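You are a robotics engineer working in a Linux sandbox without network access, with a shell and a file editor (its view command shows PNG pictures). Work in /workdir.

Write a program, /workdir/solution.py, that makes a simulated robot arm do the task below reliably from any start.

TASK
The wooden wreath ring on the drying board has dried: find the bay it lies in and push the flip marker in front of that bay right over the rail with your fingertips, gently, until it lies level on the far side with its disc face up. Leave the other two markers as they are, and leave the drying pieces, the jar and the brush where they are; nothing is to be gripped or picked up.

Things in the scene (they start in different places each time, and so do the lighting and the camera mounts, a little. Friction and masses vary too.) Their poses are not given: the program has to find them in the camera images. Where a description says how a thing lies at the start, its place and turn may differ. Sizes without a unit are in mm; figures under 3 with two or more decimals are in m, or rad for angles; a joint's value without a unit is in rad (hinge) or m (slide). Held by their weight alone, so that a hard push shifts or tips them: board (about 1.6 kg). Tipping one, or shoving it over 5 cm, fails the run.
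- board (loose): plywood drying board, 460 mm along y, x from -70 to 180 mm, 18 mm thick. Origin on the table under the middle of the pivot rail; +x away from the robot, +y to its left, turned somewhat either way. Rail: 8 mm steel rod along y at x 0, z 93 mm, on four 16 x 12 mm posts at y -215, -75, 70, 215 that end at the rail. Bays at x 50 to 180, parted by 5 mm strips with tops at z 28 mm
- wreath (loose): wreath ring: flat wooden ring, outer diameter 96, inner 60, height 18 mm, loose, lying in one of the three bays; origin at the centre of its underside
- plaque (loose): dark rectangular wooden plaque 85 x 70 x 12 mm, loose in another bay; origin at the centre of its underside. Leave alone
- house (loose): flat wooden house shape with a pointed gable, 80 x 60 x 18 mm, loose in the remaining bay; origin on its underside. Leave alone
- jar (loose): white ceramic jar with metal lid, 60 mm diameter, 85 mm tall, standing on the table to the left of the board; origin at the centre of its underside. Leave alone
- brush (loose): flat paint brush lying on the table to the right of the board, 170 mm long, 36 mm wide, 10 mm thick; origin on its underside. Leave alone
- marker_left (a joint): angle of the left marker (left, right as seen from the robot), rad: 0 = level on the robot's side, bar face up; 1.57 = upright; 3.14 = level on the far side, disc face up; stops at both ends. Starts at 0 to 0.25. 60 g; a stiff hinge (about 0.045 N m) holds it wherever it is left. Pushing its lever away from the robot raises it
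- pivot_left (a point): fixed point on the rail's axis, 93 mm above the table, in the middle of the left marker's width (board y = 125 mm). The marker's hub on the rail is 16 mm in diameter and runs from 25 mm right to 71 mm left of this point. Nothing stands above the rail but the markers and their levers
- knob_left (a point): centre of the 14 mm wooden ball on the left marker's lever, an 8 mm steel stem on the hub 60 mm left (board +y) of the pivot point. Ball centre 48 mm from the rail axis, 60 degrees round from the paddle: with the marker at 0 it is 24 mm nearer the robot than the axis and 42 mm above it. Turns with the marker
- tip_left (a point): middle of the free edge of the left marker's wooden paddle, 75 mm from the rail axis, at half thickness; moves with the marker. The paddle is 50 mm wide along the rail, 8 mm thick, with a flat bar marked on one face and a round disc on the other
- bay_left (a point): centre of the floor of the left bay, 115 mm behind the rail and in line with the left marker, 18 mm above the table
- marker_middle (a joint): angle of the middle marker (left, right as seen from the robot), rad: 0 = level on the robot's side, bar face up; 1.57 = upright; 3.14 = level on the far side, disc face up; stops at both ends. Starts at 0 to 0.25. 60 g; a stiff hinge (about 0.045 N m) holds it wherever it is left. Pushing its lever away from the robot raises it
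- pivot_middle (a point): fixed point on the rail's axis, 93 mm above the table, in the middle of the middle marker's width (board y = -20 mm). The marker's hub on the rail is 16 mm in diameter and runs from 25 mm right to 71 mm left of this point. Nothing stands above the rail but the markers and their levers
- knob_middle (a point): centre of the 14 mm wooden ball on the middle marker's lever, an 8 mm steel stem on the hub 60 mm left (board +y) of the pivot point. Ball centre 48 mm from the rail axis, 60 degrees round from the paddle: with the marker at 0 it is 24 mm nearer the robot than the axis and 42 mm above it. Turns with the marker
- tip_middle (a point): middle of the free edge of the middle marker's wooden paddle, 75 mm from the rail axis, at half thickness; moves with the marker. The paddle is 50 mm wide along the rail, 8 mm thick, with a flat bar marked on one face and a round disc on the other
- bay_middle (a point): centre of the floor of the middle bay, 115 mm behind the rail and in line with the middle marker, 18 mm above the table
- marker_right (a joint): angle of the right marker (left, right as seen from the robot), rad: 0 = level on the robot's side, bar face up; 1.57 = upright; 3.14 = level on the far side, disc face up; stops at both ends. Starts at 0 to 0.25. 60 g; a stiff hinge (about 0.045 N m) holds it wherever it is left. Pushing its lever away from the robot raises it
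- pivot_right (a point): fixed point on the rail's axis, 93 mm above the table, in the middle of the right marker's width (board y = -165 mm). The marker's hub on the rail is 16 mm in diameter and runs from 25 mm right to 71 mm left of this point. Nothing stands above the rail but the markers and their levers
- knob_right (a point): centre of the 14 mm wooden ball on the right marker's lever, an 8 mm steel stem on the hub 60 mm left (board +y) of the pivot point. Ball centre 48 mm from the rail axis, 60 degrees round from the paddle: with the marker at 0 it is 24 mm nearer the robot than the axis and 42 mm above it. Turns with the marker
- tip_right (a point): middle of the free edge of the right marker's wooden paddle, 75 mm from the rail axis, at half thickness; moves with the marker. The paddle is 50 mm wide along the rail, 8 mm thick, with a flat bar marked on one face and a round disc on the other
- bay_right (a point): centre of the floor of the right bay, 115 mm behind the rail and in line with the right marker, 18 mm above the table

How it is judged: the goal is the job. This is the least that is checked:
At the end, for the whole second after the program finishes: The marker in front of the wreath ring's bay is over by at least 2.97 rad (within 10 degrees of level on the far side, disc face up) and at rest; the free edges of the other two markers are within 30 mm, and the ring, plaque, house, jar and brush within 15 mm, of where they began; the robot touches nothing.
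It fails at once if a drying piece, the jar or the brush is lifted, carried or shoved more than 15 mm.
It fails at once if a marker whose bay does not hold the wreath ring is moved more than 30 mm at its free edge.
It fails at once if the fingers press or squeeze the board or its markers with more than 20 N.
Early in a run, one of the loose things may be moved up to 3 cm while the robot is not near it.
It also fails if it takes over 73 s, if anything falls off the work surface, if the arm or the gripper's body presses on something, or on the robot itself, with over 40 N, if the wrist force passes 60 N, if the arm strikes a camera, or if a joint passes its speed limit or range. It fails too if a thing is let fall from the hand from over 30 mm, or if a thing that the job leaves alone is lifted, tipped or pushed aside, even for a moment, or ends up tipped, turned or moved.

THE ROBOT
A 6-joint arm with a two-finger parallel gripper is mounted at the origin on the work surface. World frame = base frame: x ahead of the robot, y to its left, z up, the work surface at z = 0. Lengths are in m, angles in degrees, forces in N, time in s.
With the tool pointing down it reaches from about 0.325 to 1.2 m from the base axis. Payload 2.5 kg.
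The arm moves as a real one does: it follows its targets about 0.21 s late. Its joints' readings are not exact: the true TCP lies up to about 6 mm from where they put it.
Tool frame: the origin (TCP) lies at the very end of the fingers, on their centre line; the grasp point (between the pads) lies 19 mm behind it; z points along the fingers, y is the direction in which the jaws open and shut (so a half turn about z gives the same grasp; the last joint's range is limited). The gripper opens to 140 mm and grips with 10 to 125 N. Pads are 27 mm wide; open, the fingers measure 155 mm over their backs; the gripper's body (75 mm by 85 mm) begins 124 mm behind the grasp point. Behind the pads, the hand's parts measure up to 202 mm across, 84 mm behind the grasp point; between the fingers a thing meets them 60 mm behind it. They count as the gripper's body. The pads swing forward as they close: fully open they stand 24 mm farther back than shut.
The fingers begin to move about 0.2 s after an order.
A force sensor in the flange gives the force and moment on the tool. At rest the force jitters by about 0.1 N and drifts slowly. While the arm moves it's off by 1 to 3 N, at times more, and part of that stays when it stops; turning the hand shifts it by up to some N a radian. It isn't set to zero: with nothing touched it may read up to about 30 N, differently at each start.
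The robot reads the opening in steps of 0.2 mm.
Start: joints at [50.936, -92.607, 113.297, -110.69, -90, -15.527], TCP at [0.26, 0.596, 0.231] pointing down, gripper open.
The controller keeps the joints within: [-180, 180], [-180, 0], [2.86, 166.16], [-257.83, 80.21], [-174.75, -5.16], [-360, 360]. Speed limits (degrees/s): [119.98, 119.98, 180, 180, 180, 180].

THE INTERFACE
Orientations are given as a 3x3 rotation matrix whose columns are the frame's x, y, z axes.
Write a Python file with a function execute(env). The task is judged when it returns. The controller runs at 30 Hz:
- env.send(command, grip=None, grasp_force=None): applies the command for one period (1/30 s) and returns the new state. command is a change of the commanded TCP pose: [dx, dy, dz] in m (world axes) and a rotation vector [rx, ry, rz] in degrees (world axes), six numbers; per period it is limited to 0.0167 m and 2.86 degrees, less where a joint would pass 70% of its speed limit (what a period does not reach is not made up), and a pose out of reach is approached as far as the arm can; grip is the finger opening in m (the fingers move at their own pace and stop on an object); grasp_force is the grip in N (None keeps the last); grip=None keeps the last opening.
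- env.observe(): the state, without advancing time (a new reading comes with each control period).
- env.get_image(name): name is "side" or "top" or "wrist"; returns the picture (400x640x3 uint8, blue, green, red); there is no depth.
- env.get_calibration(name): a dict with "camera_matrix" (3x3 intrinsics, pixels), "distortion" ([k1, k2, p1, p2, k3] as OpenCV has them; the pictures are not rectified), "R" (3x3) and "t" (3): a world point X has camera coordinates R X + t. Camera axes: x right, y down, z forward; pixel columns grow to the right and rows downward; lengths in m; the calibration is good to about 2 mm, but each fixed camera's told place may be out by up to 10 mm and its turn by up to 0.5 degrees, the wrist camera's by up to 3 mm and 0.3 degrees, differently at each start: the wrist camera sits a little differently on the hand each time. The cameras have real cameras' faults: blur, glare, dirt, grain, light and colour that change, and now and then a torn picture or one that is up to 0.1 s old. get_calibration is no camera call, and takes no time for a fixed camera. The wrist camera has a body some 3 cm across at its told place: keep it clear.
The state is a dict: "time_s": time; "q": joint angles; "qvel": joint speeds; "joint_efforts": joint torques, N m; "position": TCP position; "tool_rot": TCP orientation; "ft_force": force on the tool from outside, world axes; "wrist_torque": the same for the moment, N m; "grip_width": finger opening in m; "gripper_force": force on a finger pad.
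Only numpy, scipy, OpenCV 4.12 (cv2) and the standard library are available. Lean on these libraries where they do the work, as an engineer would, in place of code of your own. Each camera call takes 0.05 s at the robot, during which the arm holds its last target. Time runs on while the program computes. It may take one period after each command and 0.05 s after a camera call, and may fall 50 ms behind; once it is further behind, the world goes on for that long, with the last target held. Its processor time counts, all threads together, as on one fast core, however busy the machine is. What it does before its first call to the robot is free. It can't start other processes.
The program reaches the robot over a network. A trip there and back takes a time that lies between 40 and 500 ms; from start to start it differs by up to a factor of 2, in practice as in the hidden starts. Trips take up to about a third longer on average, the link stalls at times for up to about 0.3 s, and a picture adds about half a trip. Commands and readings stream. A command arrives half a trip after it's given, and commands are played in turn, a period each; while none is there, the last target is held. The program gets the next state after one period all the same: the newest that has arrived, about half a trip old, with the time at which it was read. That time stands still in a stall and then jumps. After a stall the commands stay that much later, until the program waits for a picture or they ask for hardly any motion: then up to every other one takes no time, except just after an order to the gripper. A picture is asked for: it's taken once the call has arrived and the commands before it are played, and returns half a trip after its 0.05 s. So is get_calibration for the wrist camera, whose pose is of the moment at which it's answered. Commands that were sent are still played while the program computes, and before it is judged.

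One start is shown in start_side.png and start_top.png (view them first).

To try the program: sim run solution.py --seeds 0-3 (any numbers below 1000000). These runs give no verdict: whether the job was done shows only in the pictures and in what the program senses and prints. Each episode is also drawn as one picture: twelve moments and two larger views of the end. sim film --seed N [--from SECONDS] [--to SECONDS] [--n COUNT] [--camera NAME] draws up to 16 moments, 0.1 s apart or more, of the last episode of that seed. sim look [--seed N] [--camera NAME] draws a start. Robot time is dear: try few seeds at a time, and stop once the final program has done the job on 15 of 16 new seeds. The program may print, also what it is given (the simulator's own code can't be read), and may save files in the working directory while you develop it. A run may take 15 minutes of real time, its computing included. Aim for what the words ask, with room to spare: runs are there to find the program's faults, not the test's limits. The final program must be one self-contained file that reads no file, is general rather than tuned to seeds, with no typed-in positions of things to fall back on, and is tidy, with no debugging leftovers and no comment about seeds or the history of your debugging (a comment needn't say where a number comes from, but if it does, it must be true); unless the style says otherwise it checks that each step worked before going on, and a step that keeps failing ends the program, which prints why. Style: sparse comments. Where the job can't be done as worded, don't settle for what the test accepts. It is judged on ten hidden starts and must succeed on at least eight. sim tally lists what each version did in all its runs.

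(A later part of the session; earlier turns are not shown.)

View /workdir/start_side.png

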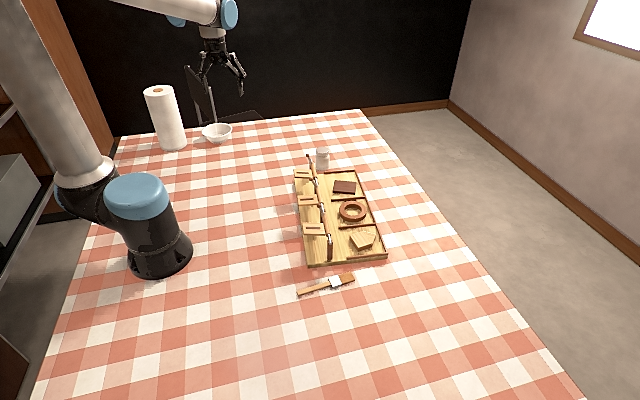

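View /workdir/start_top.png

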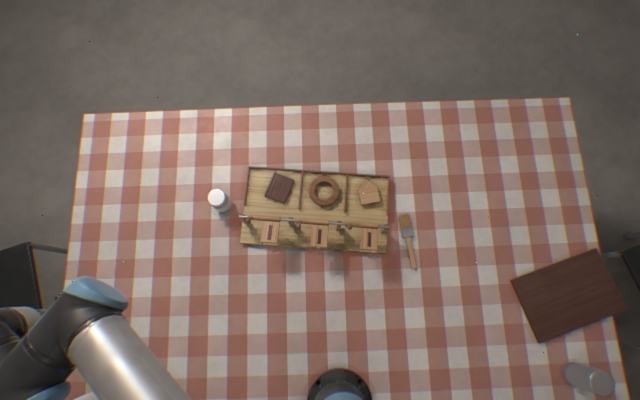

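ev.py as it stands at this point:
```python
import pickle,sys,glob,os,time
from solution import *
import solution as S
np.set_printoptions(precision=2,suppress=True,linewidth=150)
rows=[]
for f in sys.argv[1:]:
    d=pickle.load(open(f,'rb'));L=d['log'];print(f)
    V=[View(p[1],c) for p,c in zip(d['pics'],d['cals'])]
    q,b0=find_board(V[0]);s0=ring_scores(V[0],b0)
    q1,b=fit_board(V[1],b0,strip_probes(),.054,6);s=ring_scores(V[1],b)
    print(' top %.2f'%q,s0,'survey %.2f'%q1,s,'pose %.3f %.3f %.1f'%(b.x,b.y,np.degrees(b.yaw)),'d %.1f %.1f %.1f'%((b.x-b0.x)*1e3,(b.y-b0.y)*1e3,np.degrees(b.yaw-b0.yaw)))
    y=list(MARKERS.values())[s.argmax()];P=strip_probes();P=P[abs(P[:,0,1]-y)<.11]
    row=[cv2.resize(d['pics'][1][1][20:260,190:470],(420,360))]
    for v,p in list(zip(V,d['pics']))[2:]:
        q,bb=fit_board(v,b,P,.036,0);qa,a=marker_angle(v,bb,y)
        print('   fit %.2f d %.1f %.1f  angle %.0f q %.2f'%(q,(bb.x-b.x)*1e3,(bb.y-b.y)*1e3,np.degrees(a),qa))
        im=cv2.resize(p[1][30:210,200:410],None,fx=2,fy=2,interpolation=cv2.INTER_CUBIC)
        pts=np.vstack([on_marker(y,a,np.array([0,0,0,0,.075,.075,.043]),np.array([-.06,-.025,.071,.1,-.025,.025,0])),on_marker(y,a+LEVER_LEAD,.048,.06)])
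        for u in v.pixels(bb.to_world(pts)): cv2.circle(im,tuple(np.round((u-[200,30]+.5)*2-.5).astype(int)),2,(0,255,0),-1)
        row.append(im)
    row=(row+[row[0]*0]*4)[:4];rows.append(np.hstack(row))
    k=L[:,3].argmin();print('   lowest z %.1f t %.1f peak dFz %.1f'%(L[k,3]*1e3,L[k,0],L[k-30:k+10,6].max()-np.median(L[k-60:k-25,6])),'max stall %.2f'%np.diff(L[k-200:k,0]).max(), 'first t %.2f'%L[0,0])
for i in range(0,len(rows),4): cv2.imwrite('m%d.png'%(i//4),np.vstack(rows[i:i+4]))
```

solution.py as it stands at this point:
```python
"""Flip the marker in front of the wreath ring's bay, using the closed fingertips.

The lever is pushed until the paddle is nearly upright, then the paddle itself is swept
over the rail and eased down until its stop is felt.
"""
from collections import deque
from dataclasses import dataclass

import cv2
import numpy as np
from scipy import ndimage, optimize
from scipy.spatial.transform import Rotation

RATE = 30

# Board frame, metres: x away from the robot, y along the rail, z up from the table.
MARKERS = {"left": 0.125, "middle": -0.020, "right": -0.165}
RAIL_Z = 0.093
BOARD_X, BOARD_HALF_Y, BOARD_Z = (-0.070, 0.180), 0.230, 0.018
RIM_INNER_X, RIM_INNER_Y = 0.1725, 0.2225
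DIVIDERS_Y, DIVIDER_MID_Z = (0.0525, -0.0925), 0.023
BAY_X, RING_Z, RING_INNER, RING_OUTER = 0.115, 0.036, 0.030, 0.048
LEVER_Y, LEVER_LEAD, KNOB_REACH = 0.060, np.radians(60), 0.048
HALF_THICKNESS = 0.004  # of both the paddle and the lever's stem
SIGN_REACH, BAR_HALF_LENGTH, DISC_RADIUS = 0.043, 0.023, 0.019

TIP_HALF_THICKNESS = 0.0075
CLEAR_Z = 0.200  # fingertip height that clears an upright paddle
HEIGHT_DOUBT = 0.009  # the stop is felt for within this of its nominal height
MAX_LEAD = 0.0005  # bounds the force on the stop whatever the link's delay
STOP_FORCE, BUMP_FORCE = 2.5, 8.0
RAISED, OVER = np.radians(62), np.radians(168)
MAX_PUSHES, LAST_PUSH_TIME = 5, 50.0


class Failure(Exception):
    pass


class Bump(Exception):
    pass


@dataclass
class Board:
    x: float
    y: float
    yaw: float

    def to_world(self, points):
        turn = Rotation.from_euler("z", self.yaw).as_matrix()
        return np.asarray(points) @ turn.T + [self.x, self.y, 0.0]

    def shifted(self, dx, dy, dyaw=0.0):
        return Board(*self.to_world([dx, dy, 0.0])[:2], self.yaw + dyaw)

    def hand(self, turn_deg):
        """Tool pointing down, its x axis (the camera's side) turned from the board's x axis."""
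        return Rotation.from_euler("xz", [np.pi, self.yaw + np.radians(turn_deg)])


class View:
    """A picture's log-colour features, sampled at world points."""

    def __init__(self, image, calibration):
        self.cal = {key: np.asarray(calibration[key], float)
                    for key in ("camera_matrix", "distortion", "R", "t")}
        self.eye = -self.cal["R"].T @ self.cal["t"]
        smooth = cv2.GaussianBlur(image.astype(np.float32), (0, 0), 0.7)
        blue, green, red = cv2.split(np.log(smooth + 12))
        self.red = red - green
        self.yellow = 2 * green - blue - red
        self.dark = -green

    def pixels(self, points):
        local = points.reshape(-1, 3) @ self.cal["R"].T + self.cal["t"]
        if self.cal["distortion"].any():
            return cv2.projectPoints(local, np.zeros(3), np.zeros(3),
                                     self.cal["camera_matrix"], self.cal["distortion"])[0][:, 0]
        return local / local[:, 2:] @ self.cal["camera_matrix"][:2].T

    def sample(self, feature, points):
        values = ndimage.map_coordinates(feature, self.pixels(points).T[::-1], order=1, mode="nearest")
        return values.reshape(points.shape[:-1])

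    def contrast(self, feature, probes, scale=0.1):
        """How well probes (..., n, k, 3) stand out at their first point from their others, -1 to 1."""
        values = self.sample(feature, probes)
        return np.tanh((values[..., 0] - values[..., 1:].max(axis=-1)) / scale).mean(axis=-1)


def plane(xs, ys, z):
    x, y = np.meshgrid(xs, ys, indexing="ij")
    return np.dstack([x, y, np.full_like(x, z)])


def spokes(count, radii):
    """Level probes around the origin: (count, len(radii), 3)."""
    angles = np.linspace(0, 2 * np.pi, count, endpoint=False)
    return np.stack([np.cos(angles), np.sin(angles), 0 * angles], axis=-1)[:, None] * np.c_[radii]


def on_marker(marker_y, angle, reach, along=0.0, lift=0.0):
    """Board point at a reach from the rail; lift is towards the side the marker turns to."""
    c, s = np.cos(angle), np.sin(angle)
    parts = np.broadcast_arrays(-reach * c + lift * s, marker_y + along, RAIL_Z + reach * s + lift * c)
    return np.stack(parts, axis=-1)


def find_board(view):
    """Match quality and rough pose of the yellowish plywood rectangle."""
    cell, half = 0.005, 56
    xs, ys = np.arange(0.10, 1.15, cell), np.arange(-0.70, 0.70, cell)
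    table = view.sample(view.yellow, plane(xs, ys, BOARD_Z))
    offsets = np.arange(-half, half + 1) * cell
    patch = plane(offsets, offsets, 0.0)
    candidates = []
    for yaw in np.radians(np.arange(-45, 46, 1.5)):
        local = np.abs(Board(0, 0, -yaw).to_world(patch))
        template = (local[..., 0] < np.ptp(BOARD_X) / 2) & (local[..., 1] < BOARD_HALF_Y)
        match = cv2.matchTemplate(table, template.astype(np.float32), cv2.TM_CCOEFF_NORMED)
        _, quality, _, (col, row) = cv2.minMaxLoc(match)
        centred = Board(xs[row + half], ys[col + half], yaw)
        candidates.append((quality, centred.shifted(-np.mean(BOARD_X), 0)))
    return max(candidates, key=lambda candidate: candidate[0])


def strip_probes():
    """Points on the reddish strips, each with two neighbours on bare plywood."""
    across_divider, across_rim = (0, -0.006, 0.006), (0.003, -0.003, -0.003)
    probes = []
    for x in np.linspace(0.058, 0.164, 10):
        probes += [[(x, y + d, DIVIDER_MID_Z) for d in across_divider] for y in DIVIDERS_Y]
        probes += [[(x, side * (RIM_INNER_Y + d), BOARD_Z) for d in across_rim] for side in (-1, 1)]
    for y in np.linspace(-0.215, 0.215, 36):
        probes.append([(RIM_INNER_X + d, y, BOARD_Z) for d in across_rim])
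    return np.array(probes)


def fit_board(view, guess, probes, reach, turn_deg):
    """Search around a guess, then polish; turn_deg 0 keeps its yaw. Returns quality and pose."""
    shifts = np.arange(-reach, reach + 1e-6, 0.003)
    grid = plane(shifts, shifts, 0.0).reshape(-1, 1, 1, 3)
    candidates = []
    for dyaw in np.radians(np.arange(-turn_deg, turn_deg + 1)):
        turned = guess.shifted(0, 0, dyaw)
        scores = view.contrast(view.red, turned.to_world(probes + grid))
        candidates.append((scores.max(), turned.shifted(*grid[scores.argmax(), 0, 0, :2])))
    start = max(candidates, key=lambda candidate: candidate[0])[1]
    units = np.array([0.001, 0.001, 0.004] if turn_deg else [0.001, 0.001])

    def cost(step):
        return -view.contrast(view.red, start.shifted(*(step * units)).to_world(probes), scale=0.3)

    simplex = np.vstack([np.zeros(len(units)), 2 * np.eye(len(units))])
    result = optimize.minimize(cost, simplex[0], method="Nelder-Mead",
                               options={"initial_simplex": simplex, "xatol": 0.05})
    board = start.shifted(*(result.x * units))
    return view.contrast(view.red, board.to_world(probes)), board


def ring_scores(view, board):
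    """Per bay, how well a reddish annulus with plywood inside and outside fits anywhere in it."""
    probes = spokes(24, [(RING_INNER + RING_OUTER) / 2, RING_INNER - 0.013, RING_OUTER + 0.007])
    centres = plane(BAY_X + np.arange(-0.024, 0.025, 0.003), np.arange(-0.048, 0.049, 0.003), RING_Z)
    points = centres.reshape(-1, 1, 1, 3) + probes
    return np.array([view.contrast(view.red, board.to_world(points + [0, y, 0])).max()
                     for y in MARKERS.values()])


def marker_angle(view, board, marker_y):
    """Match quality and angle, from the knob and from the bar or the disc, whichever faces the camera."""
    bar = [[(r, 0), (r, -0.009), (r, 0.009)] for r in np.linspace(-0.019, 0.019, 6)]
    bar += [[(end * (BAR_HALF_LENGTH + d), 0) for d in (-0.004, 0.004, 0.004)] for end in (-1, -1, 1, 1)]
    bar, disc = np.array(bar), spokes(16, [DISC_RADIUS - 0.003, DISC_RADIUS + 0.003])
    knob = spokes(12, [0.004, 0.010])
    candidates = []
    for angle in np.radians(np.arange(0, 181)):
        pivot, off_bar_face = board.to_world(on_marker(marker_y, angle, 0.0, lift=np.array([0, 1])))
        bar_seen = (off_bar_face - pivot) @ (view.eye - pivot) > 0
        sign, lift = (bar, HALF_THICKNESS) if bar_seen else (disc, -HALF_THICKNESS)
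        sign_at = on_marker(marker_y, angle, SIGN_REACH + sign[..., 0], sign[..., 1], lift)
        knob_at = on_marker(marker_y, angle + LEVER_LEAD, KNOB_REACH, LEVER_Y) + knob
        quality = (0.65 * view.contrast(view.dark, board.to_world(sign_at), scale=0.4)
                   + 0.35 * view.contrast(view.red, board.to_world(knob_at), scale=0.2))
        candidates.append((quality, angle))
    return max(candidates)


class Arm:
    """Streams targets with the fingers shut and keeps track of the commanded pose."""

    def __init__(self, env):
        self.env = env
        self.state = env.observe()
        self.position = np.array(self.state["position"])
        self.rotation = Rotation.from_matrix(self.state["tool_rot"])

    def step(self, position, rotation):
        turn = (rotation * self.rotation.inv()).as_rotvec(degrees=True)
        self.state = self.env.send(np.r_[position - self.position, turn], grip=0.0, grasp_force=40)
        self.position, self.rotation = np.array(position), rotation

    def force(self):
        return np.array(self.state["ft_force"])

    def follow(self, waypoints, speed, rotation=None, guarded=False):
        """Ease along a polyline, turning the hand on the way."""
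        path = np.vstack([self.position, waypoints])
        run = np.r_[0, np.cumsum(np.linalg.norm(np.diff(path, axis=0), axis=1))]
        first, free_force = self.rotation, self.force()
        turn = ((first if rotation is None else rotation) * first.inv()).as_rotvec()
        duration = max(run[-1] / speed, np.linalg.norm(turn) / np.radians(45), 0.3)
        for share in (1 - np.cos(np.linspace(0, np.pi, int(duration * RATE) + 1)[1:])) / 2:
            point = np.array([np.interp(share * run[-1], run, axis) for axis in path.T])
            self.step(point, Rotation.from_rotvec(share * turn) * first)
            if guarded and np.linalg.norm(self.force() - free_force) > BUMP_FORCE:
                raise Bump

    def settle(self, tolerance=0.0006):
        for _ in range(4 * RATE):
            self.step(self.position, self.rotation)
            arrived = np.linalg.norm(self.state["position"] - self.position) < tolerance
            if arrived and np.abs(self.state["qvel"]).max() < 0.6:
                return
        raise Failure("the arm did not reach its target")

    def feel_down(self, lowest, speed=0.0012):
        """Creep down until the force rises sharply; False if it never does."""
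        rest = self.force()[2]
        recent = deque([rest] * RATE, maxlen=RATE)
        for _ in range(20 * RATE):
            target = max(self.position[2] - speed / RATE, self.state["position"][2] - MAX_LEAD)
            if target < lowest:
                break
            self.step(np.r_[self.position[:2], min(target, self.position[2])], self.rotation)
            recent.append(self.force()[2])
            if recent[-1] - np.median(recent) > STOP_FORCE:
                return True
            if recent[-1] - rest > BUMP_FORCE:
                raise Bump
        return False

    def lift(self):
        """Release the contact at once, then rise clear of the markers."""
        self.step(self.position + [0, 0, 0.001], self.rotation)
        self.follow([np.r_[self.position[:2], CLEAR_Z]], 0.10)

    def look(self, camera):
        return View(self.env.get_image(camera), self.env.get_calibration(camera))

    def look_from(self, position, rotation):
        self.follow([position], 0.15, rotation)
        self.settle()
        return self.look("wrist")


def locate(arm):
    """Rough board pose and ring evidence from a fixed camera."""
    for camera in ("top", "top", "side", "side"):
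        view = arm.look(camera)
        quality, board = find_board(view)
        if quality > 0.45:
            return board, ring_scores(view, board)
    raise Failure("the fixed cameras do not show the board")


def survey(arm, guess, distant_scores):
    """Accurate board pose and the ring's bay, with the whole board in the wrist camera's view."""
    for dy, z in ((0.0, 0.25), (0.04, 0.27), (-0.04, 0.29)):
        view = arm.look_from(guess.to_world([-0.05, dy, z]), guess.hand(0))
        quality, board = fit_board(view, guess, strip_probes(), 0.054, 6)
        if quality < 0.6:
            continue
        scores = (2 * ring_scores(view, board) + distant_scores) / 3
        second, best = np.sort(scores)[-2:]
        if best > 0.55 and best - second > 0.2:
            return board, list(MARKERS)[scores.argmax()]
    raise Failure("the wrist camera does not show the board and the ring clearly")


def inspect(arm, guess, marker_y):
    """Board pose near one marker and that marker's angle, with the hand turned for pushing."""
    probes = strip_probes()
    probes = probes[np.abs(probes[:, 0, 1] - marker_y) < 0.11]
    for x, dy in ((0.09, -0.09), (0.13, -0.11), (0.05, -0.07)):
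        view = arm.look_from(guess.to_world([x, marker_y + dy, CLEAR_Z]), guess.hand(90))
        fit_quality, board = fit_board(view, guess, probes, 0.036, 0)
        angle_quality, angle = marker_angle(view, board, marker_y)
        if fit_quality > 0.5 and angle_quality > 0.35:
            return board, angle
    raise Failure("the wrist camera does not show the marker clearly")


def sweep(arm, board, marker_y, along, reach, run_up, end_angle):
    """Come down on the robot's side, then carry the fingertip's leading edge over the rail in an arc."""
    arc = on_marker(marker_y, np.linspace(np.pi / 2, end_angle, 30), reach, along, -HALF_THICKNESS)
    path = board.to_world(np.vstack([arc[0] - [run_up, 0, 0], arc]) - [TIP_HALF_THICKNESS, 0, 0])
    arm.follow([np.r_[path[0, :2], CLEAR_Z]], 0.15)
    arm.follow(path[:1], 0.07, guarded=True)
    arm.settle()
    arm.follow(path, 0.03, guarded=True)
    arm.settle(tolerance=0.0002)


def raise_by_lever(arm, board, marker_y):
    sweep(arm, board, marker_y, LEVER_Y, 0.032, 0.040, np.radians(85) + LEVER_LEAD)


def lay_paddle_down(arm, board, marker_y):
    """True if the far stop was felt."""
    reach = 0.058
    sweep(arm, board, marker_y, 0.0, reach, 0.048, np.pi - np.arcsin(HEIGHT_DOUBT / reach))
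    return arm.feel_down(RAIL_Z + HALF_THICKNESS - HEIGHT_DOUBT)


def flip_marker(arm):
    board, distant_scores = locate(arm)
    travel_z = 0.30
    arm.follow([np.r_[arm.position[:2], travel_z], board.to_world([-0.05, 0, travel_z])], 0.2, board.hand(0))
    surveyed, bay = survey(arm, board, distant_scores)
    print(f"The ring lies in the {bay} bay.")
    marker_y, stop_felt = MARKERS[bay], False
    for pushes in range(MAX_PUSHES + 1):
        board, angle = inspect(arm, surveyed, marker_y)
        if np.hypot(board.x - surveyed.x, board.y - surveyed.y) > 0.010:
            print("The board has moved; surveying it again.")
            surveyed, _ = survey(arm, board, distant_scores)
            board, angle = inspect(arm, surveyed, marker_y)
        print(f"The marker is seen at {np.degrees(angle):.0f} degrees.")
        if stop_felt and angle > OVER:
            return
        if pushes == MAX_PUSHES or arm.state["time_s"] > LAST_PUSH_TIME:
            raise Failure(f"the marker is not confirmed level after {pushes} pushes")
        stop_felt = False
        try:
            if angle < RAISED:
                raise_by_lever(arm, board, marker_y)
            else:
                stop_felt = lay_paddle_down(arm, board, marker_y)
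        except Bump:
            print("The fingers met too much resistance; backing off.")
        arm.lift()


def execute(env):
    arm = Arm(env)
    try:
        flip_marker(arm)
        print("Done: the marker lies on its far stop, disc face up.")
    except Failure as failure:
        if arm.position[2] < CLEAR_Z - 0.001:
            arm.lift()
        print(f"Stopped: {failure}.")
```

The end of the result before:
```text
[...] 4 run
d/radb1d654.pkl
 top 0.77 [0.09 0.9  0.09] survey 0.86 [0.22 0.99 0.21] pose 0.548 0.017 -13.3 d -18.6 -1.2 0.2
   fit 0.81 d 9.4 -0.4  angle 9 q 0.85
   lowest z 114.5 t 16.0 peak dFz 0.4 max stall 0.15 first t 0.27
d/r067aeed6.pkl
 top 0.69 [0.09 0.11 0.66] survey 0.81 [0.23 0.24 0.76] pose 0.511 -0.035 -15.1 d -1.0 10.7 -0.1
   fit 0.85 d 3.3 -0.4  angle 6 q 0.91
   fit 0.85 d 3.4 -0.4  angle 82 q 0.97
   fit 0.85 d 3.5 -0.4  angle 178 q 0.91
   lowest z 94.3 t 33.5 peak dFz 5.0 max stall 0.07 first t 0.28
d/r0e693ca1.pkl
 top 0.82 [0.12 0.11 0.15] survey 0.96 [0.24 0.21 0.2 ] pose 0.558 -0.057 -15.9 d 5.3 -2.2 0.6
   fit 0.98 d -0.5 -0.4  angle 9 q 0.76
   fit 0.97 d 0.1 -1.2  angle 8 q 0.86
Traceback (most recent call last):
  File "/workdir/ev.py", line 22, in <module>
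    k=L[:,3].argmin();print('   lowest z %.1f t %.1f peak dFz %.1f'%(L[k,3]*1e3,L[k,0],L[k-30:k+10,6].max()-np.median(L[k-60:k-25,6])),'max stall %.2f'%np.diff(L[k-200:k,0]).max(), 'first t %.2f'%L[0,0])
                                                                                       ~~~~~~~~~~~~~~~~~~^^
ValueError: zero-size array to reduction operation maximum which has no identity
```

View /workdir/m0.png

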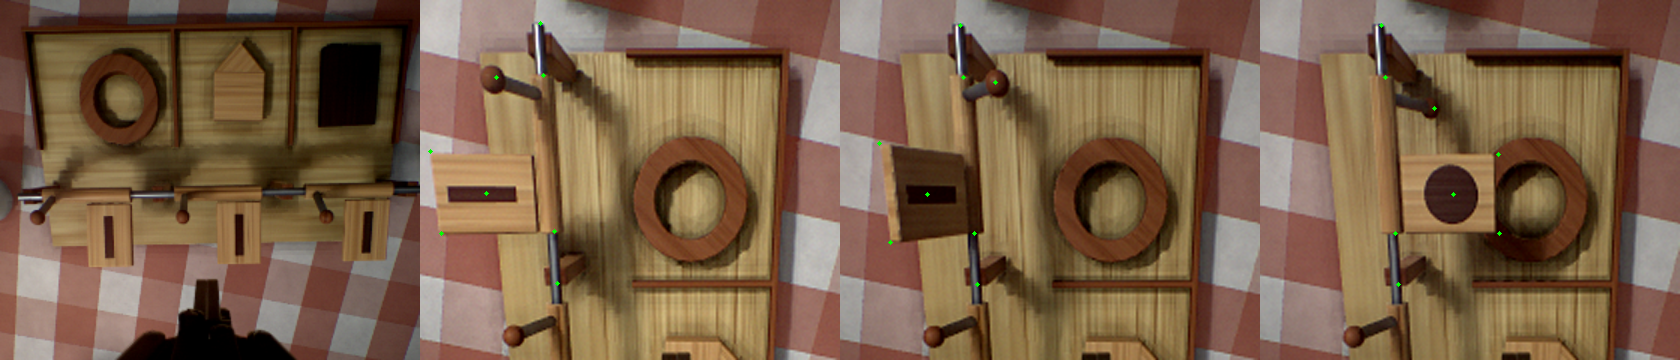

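```bash
cd /workdir; sed -i 's/L\[k-200:k,0\]/L[:,0]/; s/k=L\[:,3\].argmin();/k=max(L[:,3].argmin(),61);/' ev.py; python3 ev.py $(grep -o 'd/r.*pkl' out.txt) | tail -9; python3 - <<'E'
import pickle,numpy as np,cv2
np.set_printoptions(precision=3,suppress=True,linewidth=150)
d=pickle.load(open('d/radb1d654.pkl','rb'));L=d['log']
c=L[0,1:4]+np.cumsum(L[:,7:],0)
for k in range(150,len(L),15): print('%.2f'%L[k,0],L[k,1:4]*1e3,(L[k,1:4]-c[k])*1e3,L[k,4:7])
I=[]
for f in('radb1d654','r067aeed6','r0e693ca1','r307c0737'):
    d=pickle.load(open(f'd/{f}.pkl','rb'));I.append(np.hstack([cv2.resize(d['pics'][0][1][100:300,180:500],(640,400)),d['pics'][1][1]]))
cv2.imwrite('m.png',np.vstack(I))
E
```

View /workdir/m0.png

View /workdir/m.png

```text
 top 0.82 [0.12 0.11 0.15] survey 0.96 [0.24 0.21 0.2 ] pose 0.558 -0.057 -15.9 d 5.3 -2.2 0.6
   fit 0.98 d -0.5 -0.4  angle 9 q 0.76
   fit 0.97 d 0.1 -1.2  angle 8 q 0.86
   lowest z 300.3 t 2.3 peak dFz 1.4 max stall 0.86 first t 0.28
d/r307c0737.pkl
 top 0.65 [0.06 0.17 0.13] survey 0.68 [0.33 0.38 0.23] pose 0.516 -0.002 5.1 d 6.3 -2.3 0.6
   fit 0.87 d -1.7 0.5  angle 15 q 0.87
   fit 0.92 d -0.1 -0.5  angle 14 q 0.91
   lowest z 300.3 t 2.3 peak dFz 1.4 max stall 0.67 first t 0.28
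5.83 [533.454   6.033 241.708] [-14.057  21.63    7.74 ] [ -2.049  -4.744 -17.464]
6.33 [565.539 -42.687 224.399] [-17.271  26.702   9.559] [ -1.477  -4.895 -17.846]
6.83 [597.514 -91.639 206.947] [-9.603 14.791  5.278] [ -0.095  -4.957 -17.318]
7.33 [ 609.755 -110.476  200.211] [-0.426  0.623  0.202] [ -0.76   -3.831 -18.244]
8.00 [ 609.282 -109.363  200.   ] [  8.058 -15.27   -0.008] [  0.289  -5.212 -17.392]
8.50 [578.085 -49.245 200.153] [ 25.756 -47.978   0.144] [  0.2    -5.777 -18.135]
9.00 [529.588  42.786 200.126] [ 12.636 -23.109   0.117] [ -1.431  -4.136 -17.734]
9.49 [516.745  66.592 192.973] [ 0.37  -0.399 19.578] [ -0.525  -4.821 -17.128]
10.00 [516.556  66.948 152.652] [ 0.181 -0.043 24.788] [ -0.984  -4.122 -16.52 ]
10.49 [516.309  67.    125.961] [-0.066  0.009  0.952] [ -0.97   -4.972 -18.276]
10.99 [517.287  66.77  125.022] [-3.975  0.935  0.013] [  0.276  -5.202 -17.723]
11.50 [528.819  64.056 125.026] [-9.951  2.358  0.018] [ -0.63   -5.016 -17.875]
11.99 [549.408  59.205 125.055] [-12.15    2.893  -0.111] [ -1.733  -3.742 -15.361]
12.50 [570.63  54.17 122.37] [-7.645  1.809  3.762] [ -1.721  -4.798 -18.712]
12.99 [581.079  51.698 115.647] [-1.393  0.33   1.007] [ -1.882  -3.998 -17.126]
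13.50 [582.269  51.428 114.524] [-0.203  0.06  -0.116] [ -2.285  -4.316 -17.122]
14.00 [582.282  51.422 114.512] [-0.19   0.053 -0.127] [ -2.219  -4.481 -17.39 ]
14.50 [582.282  51.424 114.506] [-0.19   0.055 -0.133] [ -2.392  -4.51  -17.364]
15.00 [582.282  51.425 114.513] [-0.19   0.056 -0.126] [ -2.121  -3.902 -17.283]
15.50 [582.28   51.427 114.509] [-0.192  0.059 -0.131] [ -2.37   -3.896 -17.092]
15.99 [582.286  51.42  114.521] [-0.186  0.051 -0.119] [ -2.458  -4.101 -17.183]
16.49 [582.286  51.425 114.513] [-0.186  0.056 -0.126] [ -2.327  -4.009 -17.382]
17.00 [582.28   51.42  114.509] [-0.192  0.051 -1.463] [ -2.248  -4.315 -17.252]
17.50 [582.403  51.374 133.559] [ -0.069   0.006 -42.227] [  0.161  -4.668 -18.847]
```

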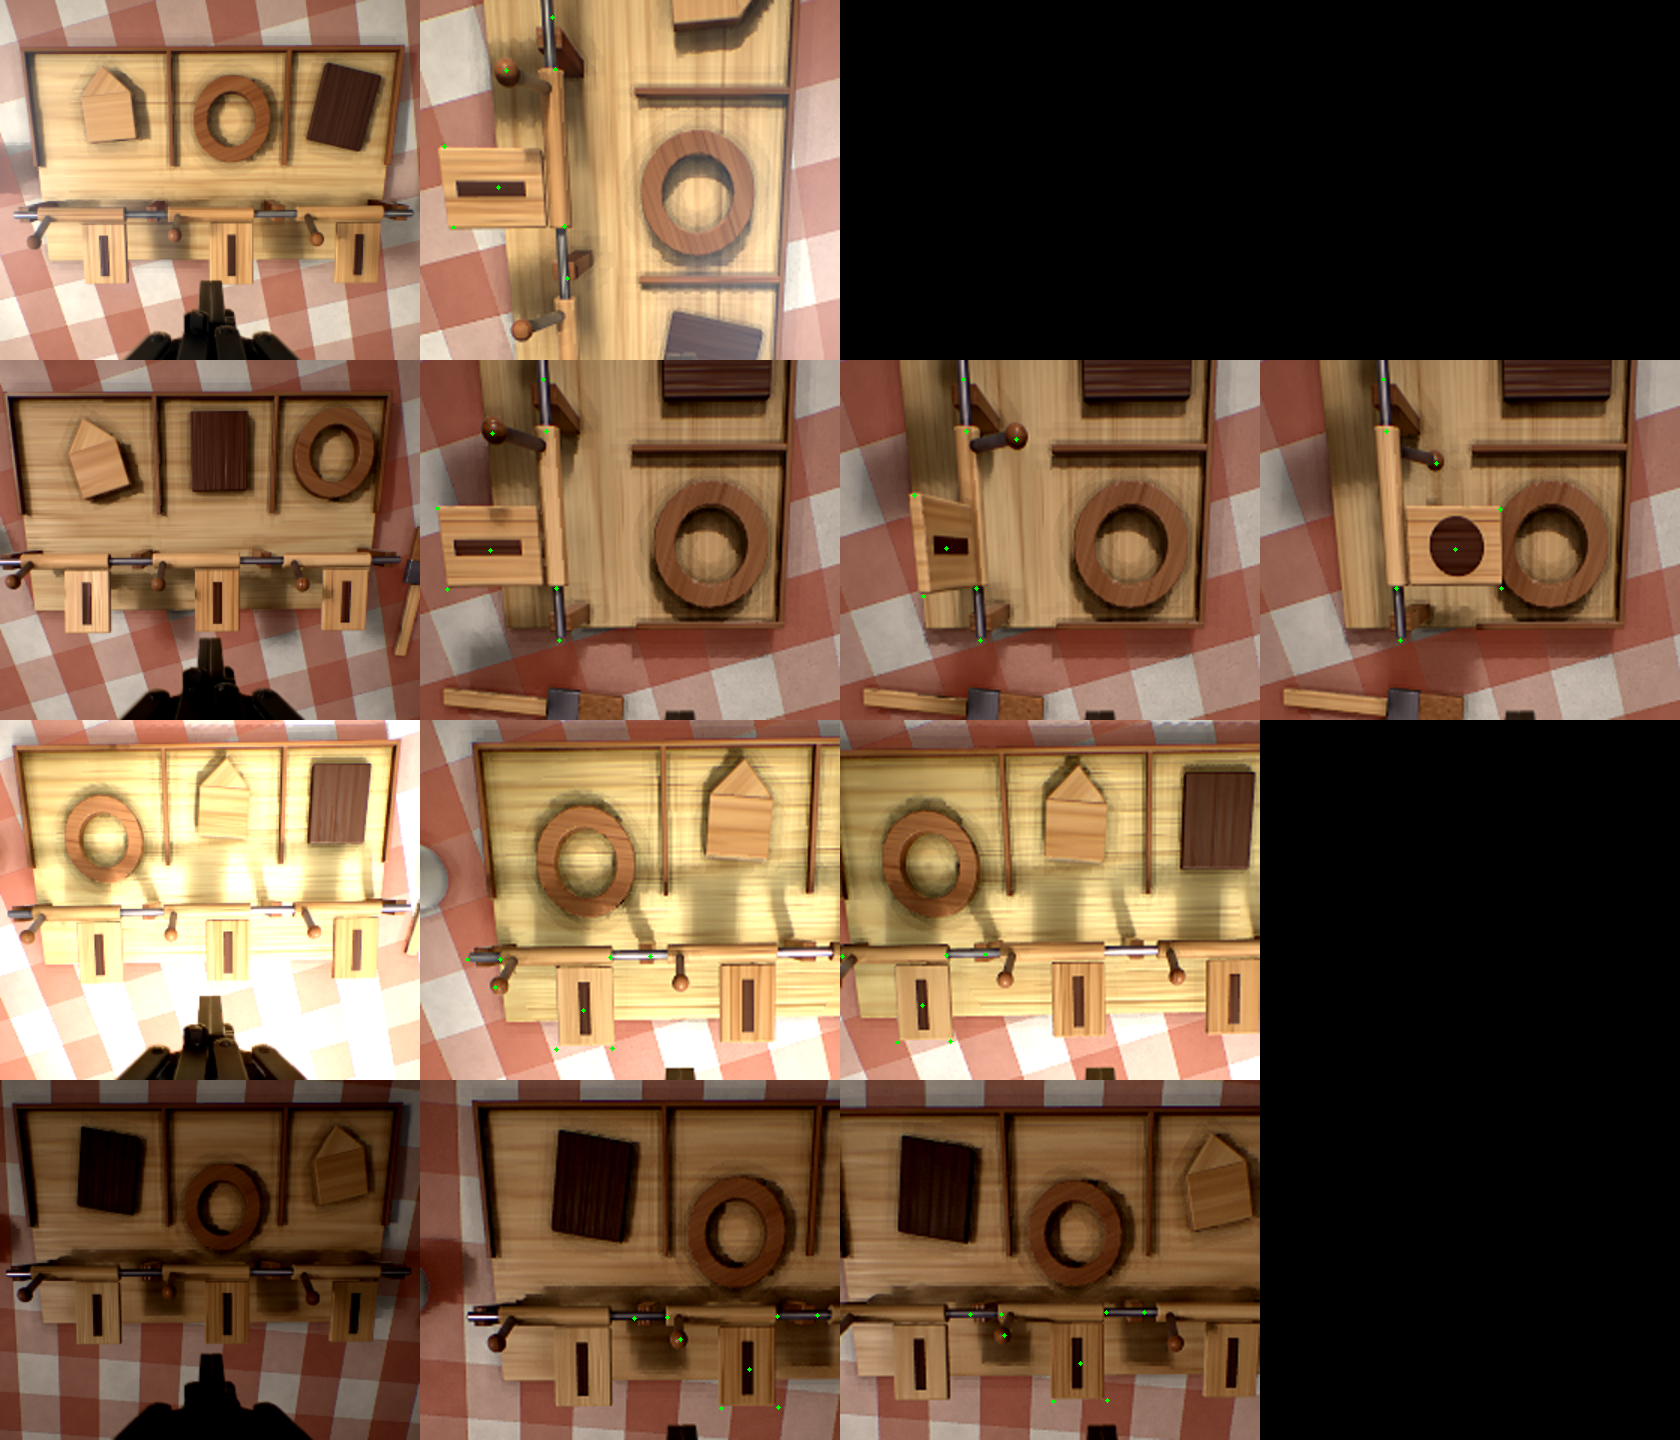

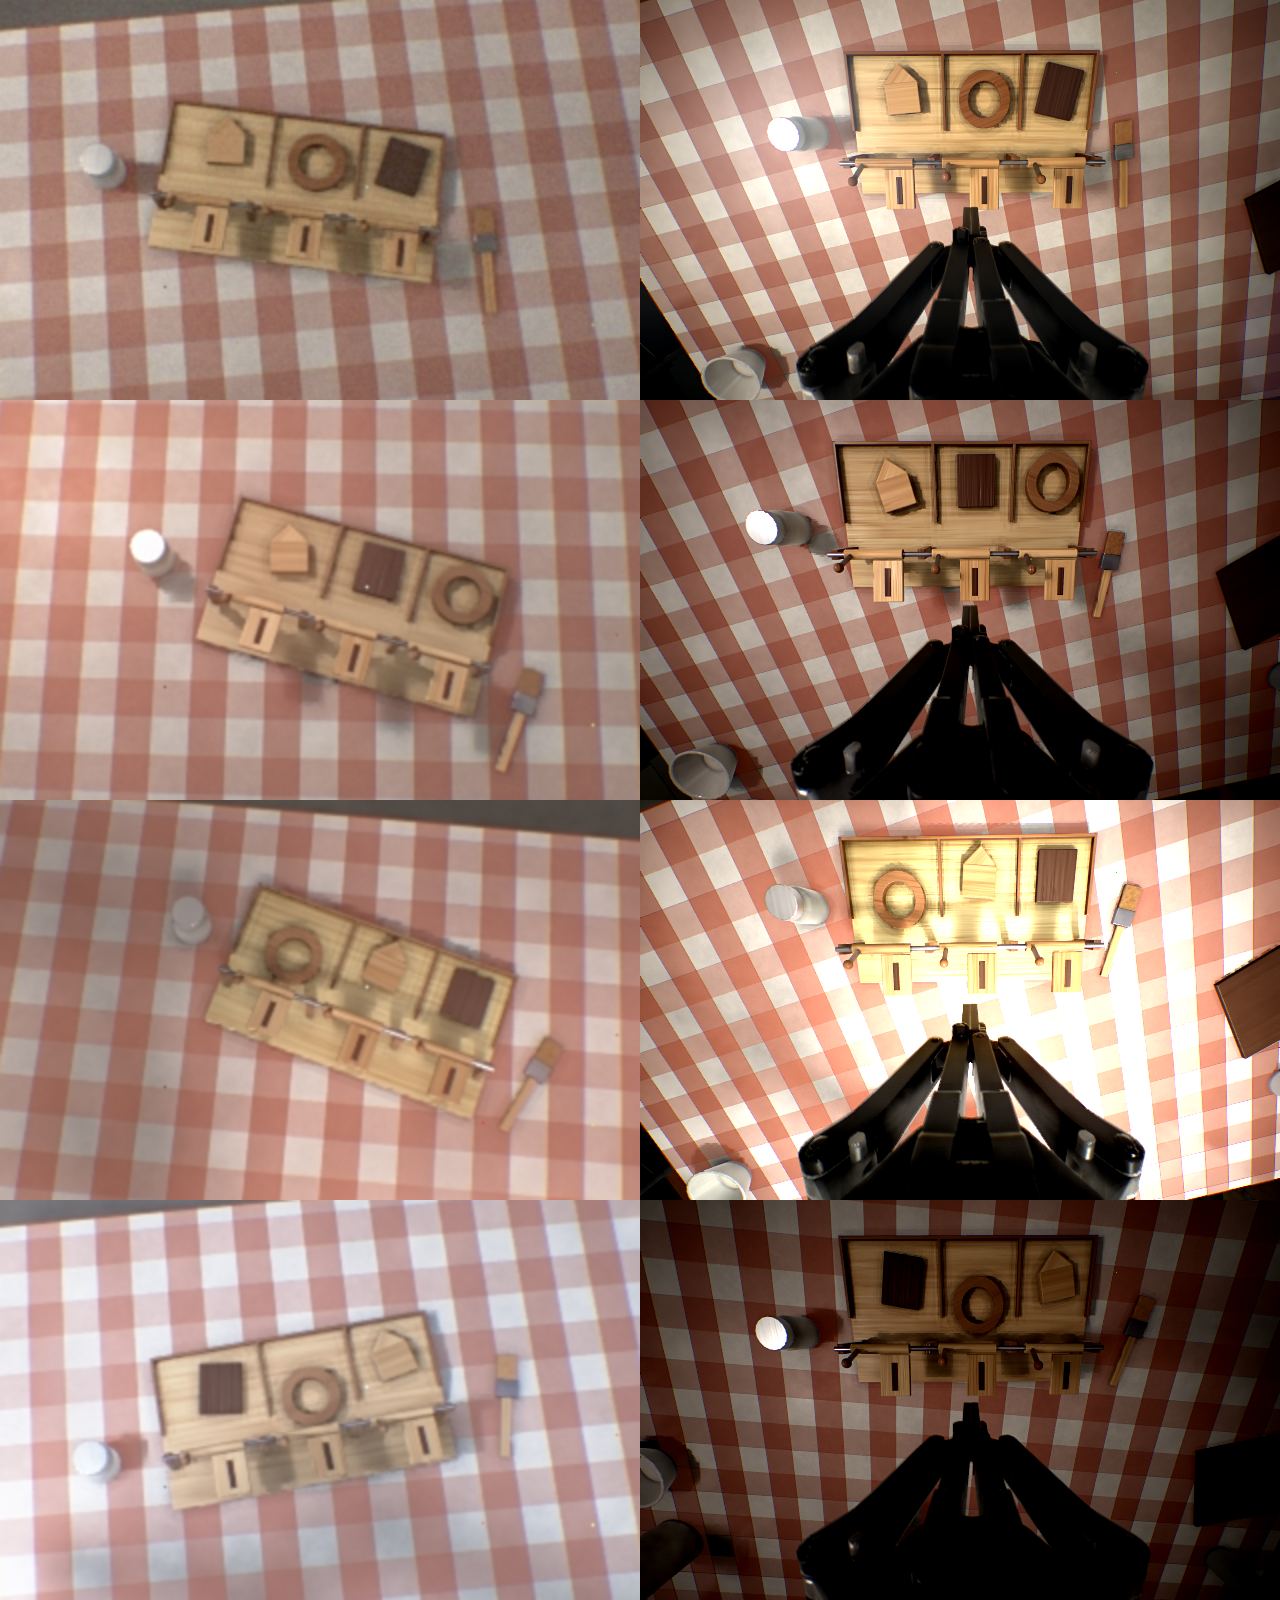

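```bash
cd /workdir; cat > t5.py <<'E'
import pickle,sys
from solution import *
I=[]
for f in sys.argv[1:]:
    d=pickle.load(open(f,'rb'));V=[View(p[1],c) for p,c in zip(d['pics'],d['cals'])]
    q,b0=find_board(V[0]);q1,b=fit_board(V[1],b0,strip_probes(),.054,6);v=V[1]
    print(f,q1,b)
    print(' vs dx',np.round([v.contrast(v.red,b.shifted(dx/1e3,0).to_world(strip_probes())) for dx in range(-10,16,2)],2))
    im=cv2.resize(d['pics'][1][1][20:240,180:480],None,fx=3,fy=3,interpolation=cv2.INTER_CUBIC)
    im=(255*(im/255.)**.7).astype('u1')
    pts=np.vstack([strip_probes()[:,0],[[0,y,.093] for y in np.arange(-.23,.24,.02)]])
    c=d['cals'][1]; tip=d['log'][d['pics'][1][2]-1,1:4]
    tips=np.array([tip+b0.hand(0).apply([.0135,s*.0075,0]) for s in(-1,1)])
    for u in v.pixels(np.vstack([b.to_world(pts),tips])): cv2.circle(im,tuple(np.round((u-[180,20]+.5)*3-.5).astype(int)),2,(0,255,0),-1)
    I.append(im)
cv2.imwrite('m.png',np.vstack([np.hstack(I[:2]),np.hstack(I[2:4])]))
E
python3 t5.py $(grep -o 'd/r.*pkl' out.txt)
```

View /workdir/m.png

```text
d/radb1d654.pkl 0.8619961 Board(x=np.float64(0.5478892624949142), y=np.float64(0.01665010333706885), yaw=np.float64(-0.23209275734346685))
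 vs dx [0.36 0.41 0.46 0.53 0.76 0.86 0.86 0.83 0.08 0.08 0.03 0.04 0.4 ]
d/r067aeed6.pkl 0.80843085 Board(x=np.float64(0.5109123253868088), y=np.float64(-0.03502930592250538), yaw=np.float64(-0.2639687735217802))
 vs dx [ 0.26  0.25  0.35  0.62  0.8   0.81  0.72 -0.04 -0.15  0.    0.13  0.05
  0.24]
d/r0e693ca1.pkl 0.95655173 Board(x=np.float64(0.55754602150967), y=np.float64(-0.05656609005092375), yaw=np.float64(-0.2766954313568043))
 vs dx [0.65 0.75 0.69 0.66 0.83 0.96 0.9  0.82 0.56 0.58 0.47 0.25 0.35]
d/r307c0737.pkl 0.6785871 Board(x=np.float64(0.5164480341831253), y=np.float64(-0.0016113717654071705), yaw=np.float64(0.08890659810038014))
 vs dx [ 0.45  0.42  0.5   0.56  0.61  0.68  0.68  0.37  0.   -0.2  -0.17 -0.01
  0.11]
```

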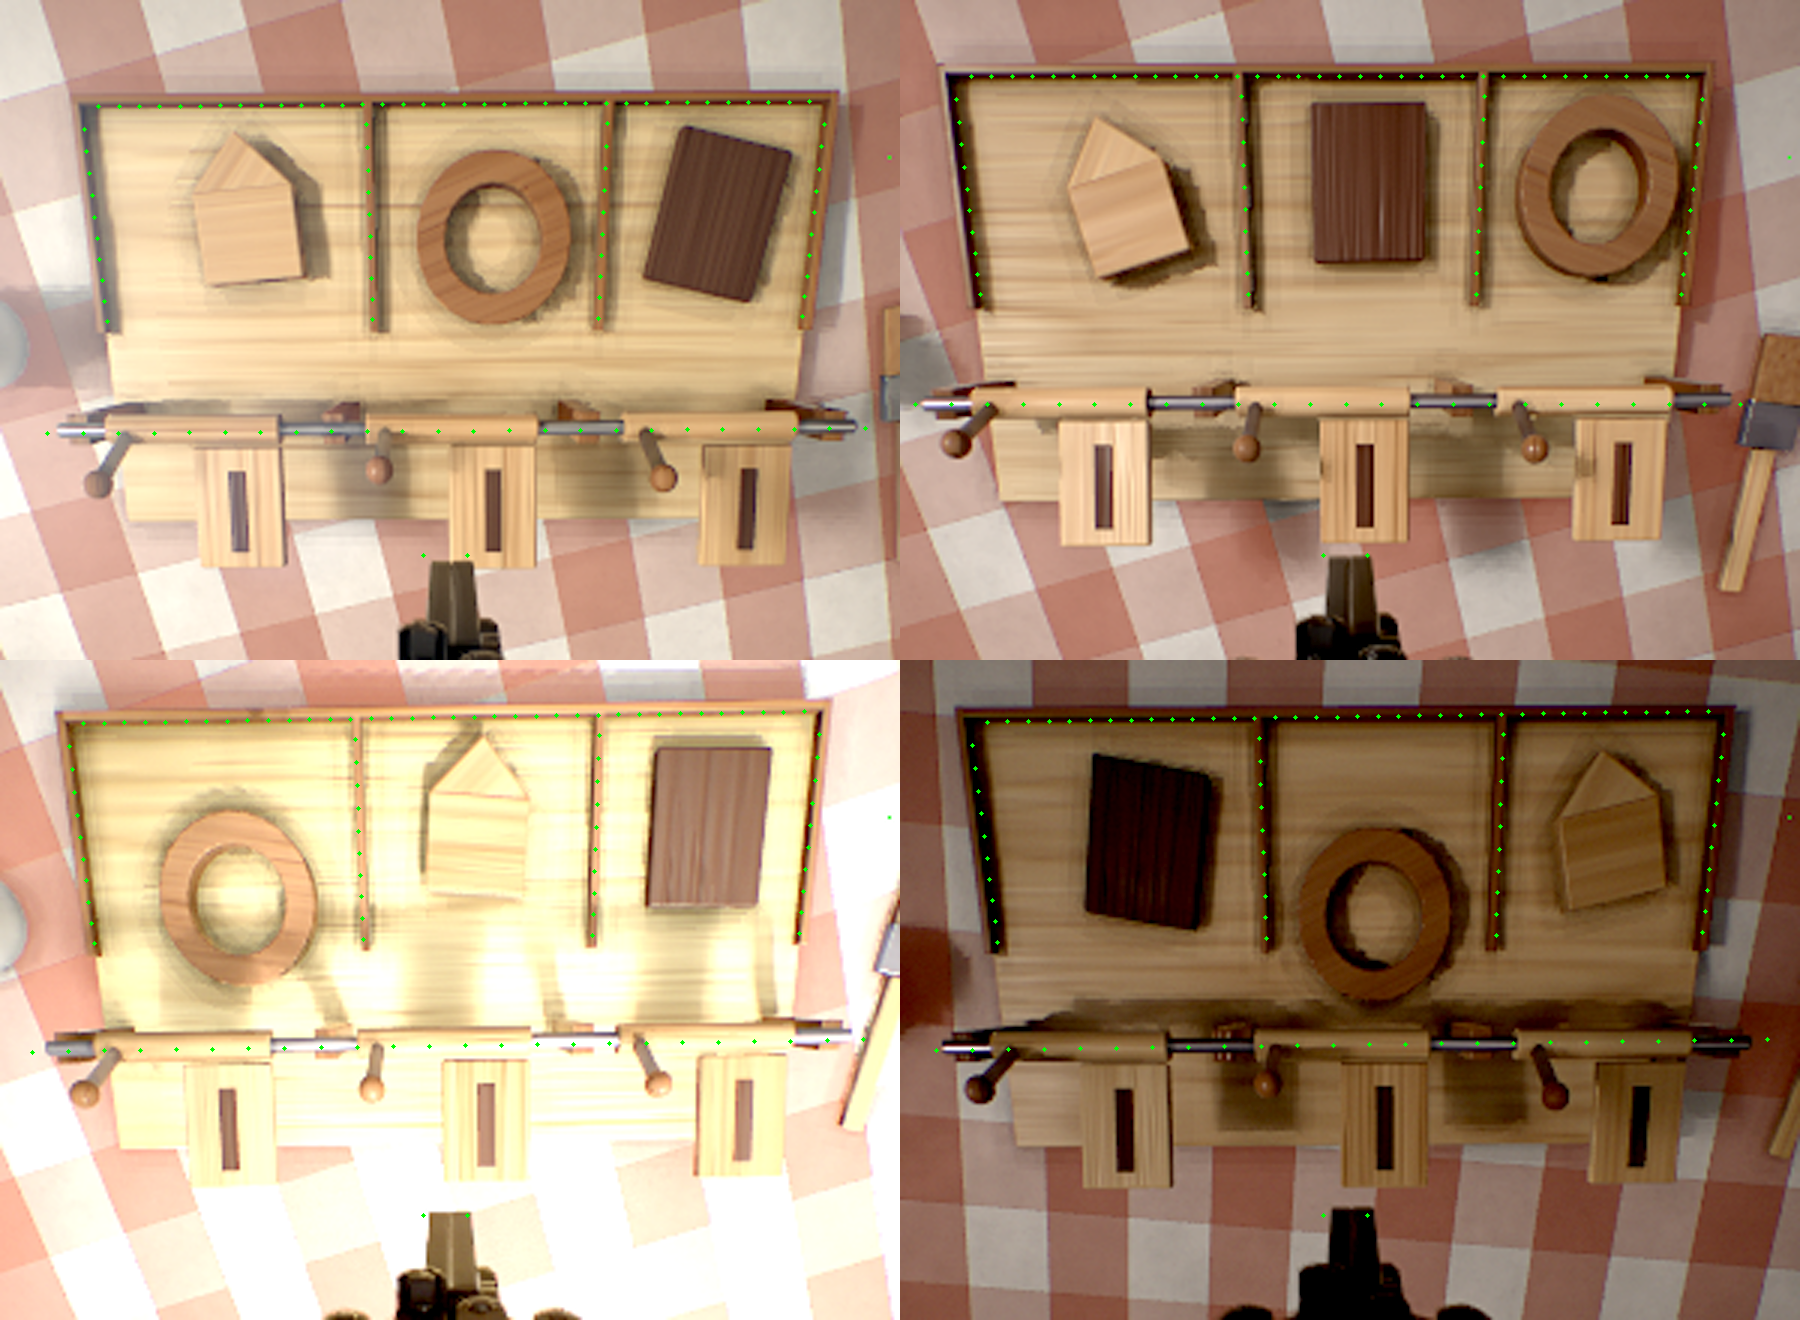

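```bash
cd /workdir; python3 - <<'E'
s=open('solution.py').read()
s=s.replace("plane(BAY_X + np.arange(-0.024, 0.025, 0.003), np.arange(-0.048, 0.049, 0.003), RING_Z)","plane(np.arange(0.035, RIM_INNER_X - 0.030, 0.003), np.arange(-0.057, 0.058, 0.003), RING_Z)")
s=s.replace("BAY_X, RING_Z, RING_INNER, RING_OUTER = 0.115, ","RING_Z, RING_INNER, RING_OUTER = ")
s=s.replace("def settle(self, tolerance=0.0006)","def settle(self)").replace("< tolerance","< 0.001").replace("settle(tolerance=0.0002)","settle()")
a=s.index("    surveyed, bay = survey"); b=s.index('        print(f"The marker is seen')
s=s[:a]+'''    board, bay = survey(arm, board, distant_scores)
    print(f"The ring lies in the {bay} bay.")
    marker_y, stop_felt = MARKERS[bay], False
    for pushes in range(MAX_PUSHES + 1):
        before = board
        board, angle = inspect(arm, board, marker_y)
        if np.hypot(board.x - before.x, board.y - before.y) > 0.014:
            print("The board has moved; surveying it again.")
            board, _ = survey(arm, board, distant_scores)
            board, angle = inspect(arm, board, marker_y)
'''+s[b:]
open('solution.py','w').write(s)
E
cat > t6.py <<'E'
import pickle,sys,glob
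from solution import *
np.set_printoptions(precision=2,suppress=True,linewidth=150)
for off,k in((12,0),(4,0),(4,.05),(4,.1),(8,.1)):
  print(off,k)
  for f in sorted(glob.glob('d/r*.pkl')):
    d=pickle.load(open(f,'rb'));V=[View(p[1],c) for p,c in zip(d['pics'][:2],d['cals'])]
    for v,p in zip(V,d['pics']):
        B,G,R=cv2.split(np.log(cv2.GaussianBlur(p[1].astype('f4'),(0,0),.7)+off));v.red=R-(1+k)*G
    q,b0=find_board(V[0]);q1,b=fit_board(V[1],b0,strip_probes(),.03,2)
    print('  %.2f %.1f %.1f %.2f'%(q1,b.x*1e3,b.y*1e3,np.degrees(b.yaw)),ring_scores(V[0],b0),ring_scores(V[1],b))
E
python3 t6.py
```

```text
12 0
  0.81 510.9 -35.0 -15.12 [0.1  0.12 0.66] [0.26 0.25 0.77]
  0.96 557.5 -56.6 -15.85 [0.87 0.12 0.15] [0.98 0.33 0.22]
  0.68 516.4 -1.6 5.09 [0.18 0.73 0.15] [0.28 1.   0.25]
  0.86 547.9 16.7 -13.30 [0.14 0.9  0.12] [0.23 0.99 0.22]
  0.98 513.8 7.1 11.45 [0.91 0.13 0.09] [1.   0.34 0.18]
4 0
  0.77 510.6 -35.3 -15.20 [0.1  0.14 0.68] [0.26 0.28 0.76]
  0.96 557.5 -56.6 -15.85 [0.89 0.13 0.16] [0.98 0.33 0.22]
  0.75 516.4 -3.9 5.07 [0.18 0.76 0.16] [0.28 1.   0.25]
  0.87 547.9 16.5 -13.29 [0.15 0.92 0.13] [0.24 0.99 0.21]
  0.99 513.4 7.3 11.35 [0.92 0.13 0.09] [1.   0.33 0.21]
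4 0.05
  0.76 510.5 -35.5 -15.19 [0.12 0.16 0.7 ] [0.31 0.3  0.74]
  0.97 557.5 -56.6 -15.85 [0.91 0.14 0.17] [0.99 0.34 0.22]
  0.78 516.3 -3.9 5.15 [0.2  0.8  0.19] [0.27 1.   0.27]
  0.88 547.8 16.3 -13.29 [0.17 0.94 0.15] [0.26 0.99 0.2 ]
  0.99 513.4 7.2 11.36 [0.93 0.15 0.09] [1.   0.31 0.22]
4 0.1
  0.76 510.3 -35.8 -15.14 [0.13 0.19 0.72] [0.35 0.29 0.74]
  0.97 557.5 -56.6 -15.85 [0.93 0.15 0.18] [0.99 0.36 0.22]
  0.83 516.3 -2.7 4.78 [0.21 0.83 0.2 ] [0.29 1.   0.26]
  0.89 547.8 16.2 -13.30 [0.19 0.95 0.16] [0.25 1.   0.19]
  0.99 513.4 7.1 11.37 [0.94 0.17 0.09] [1.   0.29 0.22]
8 0.1
  0.76 510.6 -35.6 -15.16 [0.12 0.18 0.71] [0.34 0.3  0.74]
  0.97 557.5 -56.6 -15.86 [0.92 0.15 0.18] [0.99 0.36 0.22]
  0.73 516.5 -4.4 5.16 [0.21 0.82 0.2 ] [0.26 1.   0.27]
  0.89 547.8 16.2 -13.31 [0.18 0.95 0.16] [0.24 1.   0.19]
  0.99 513.5 7.2 11.37 [0.94 0.17 0.09] [1.   0.29 0.21]
```

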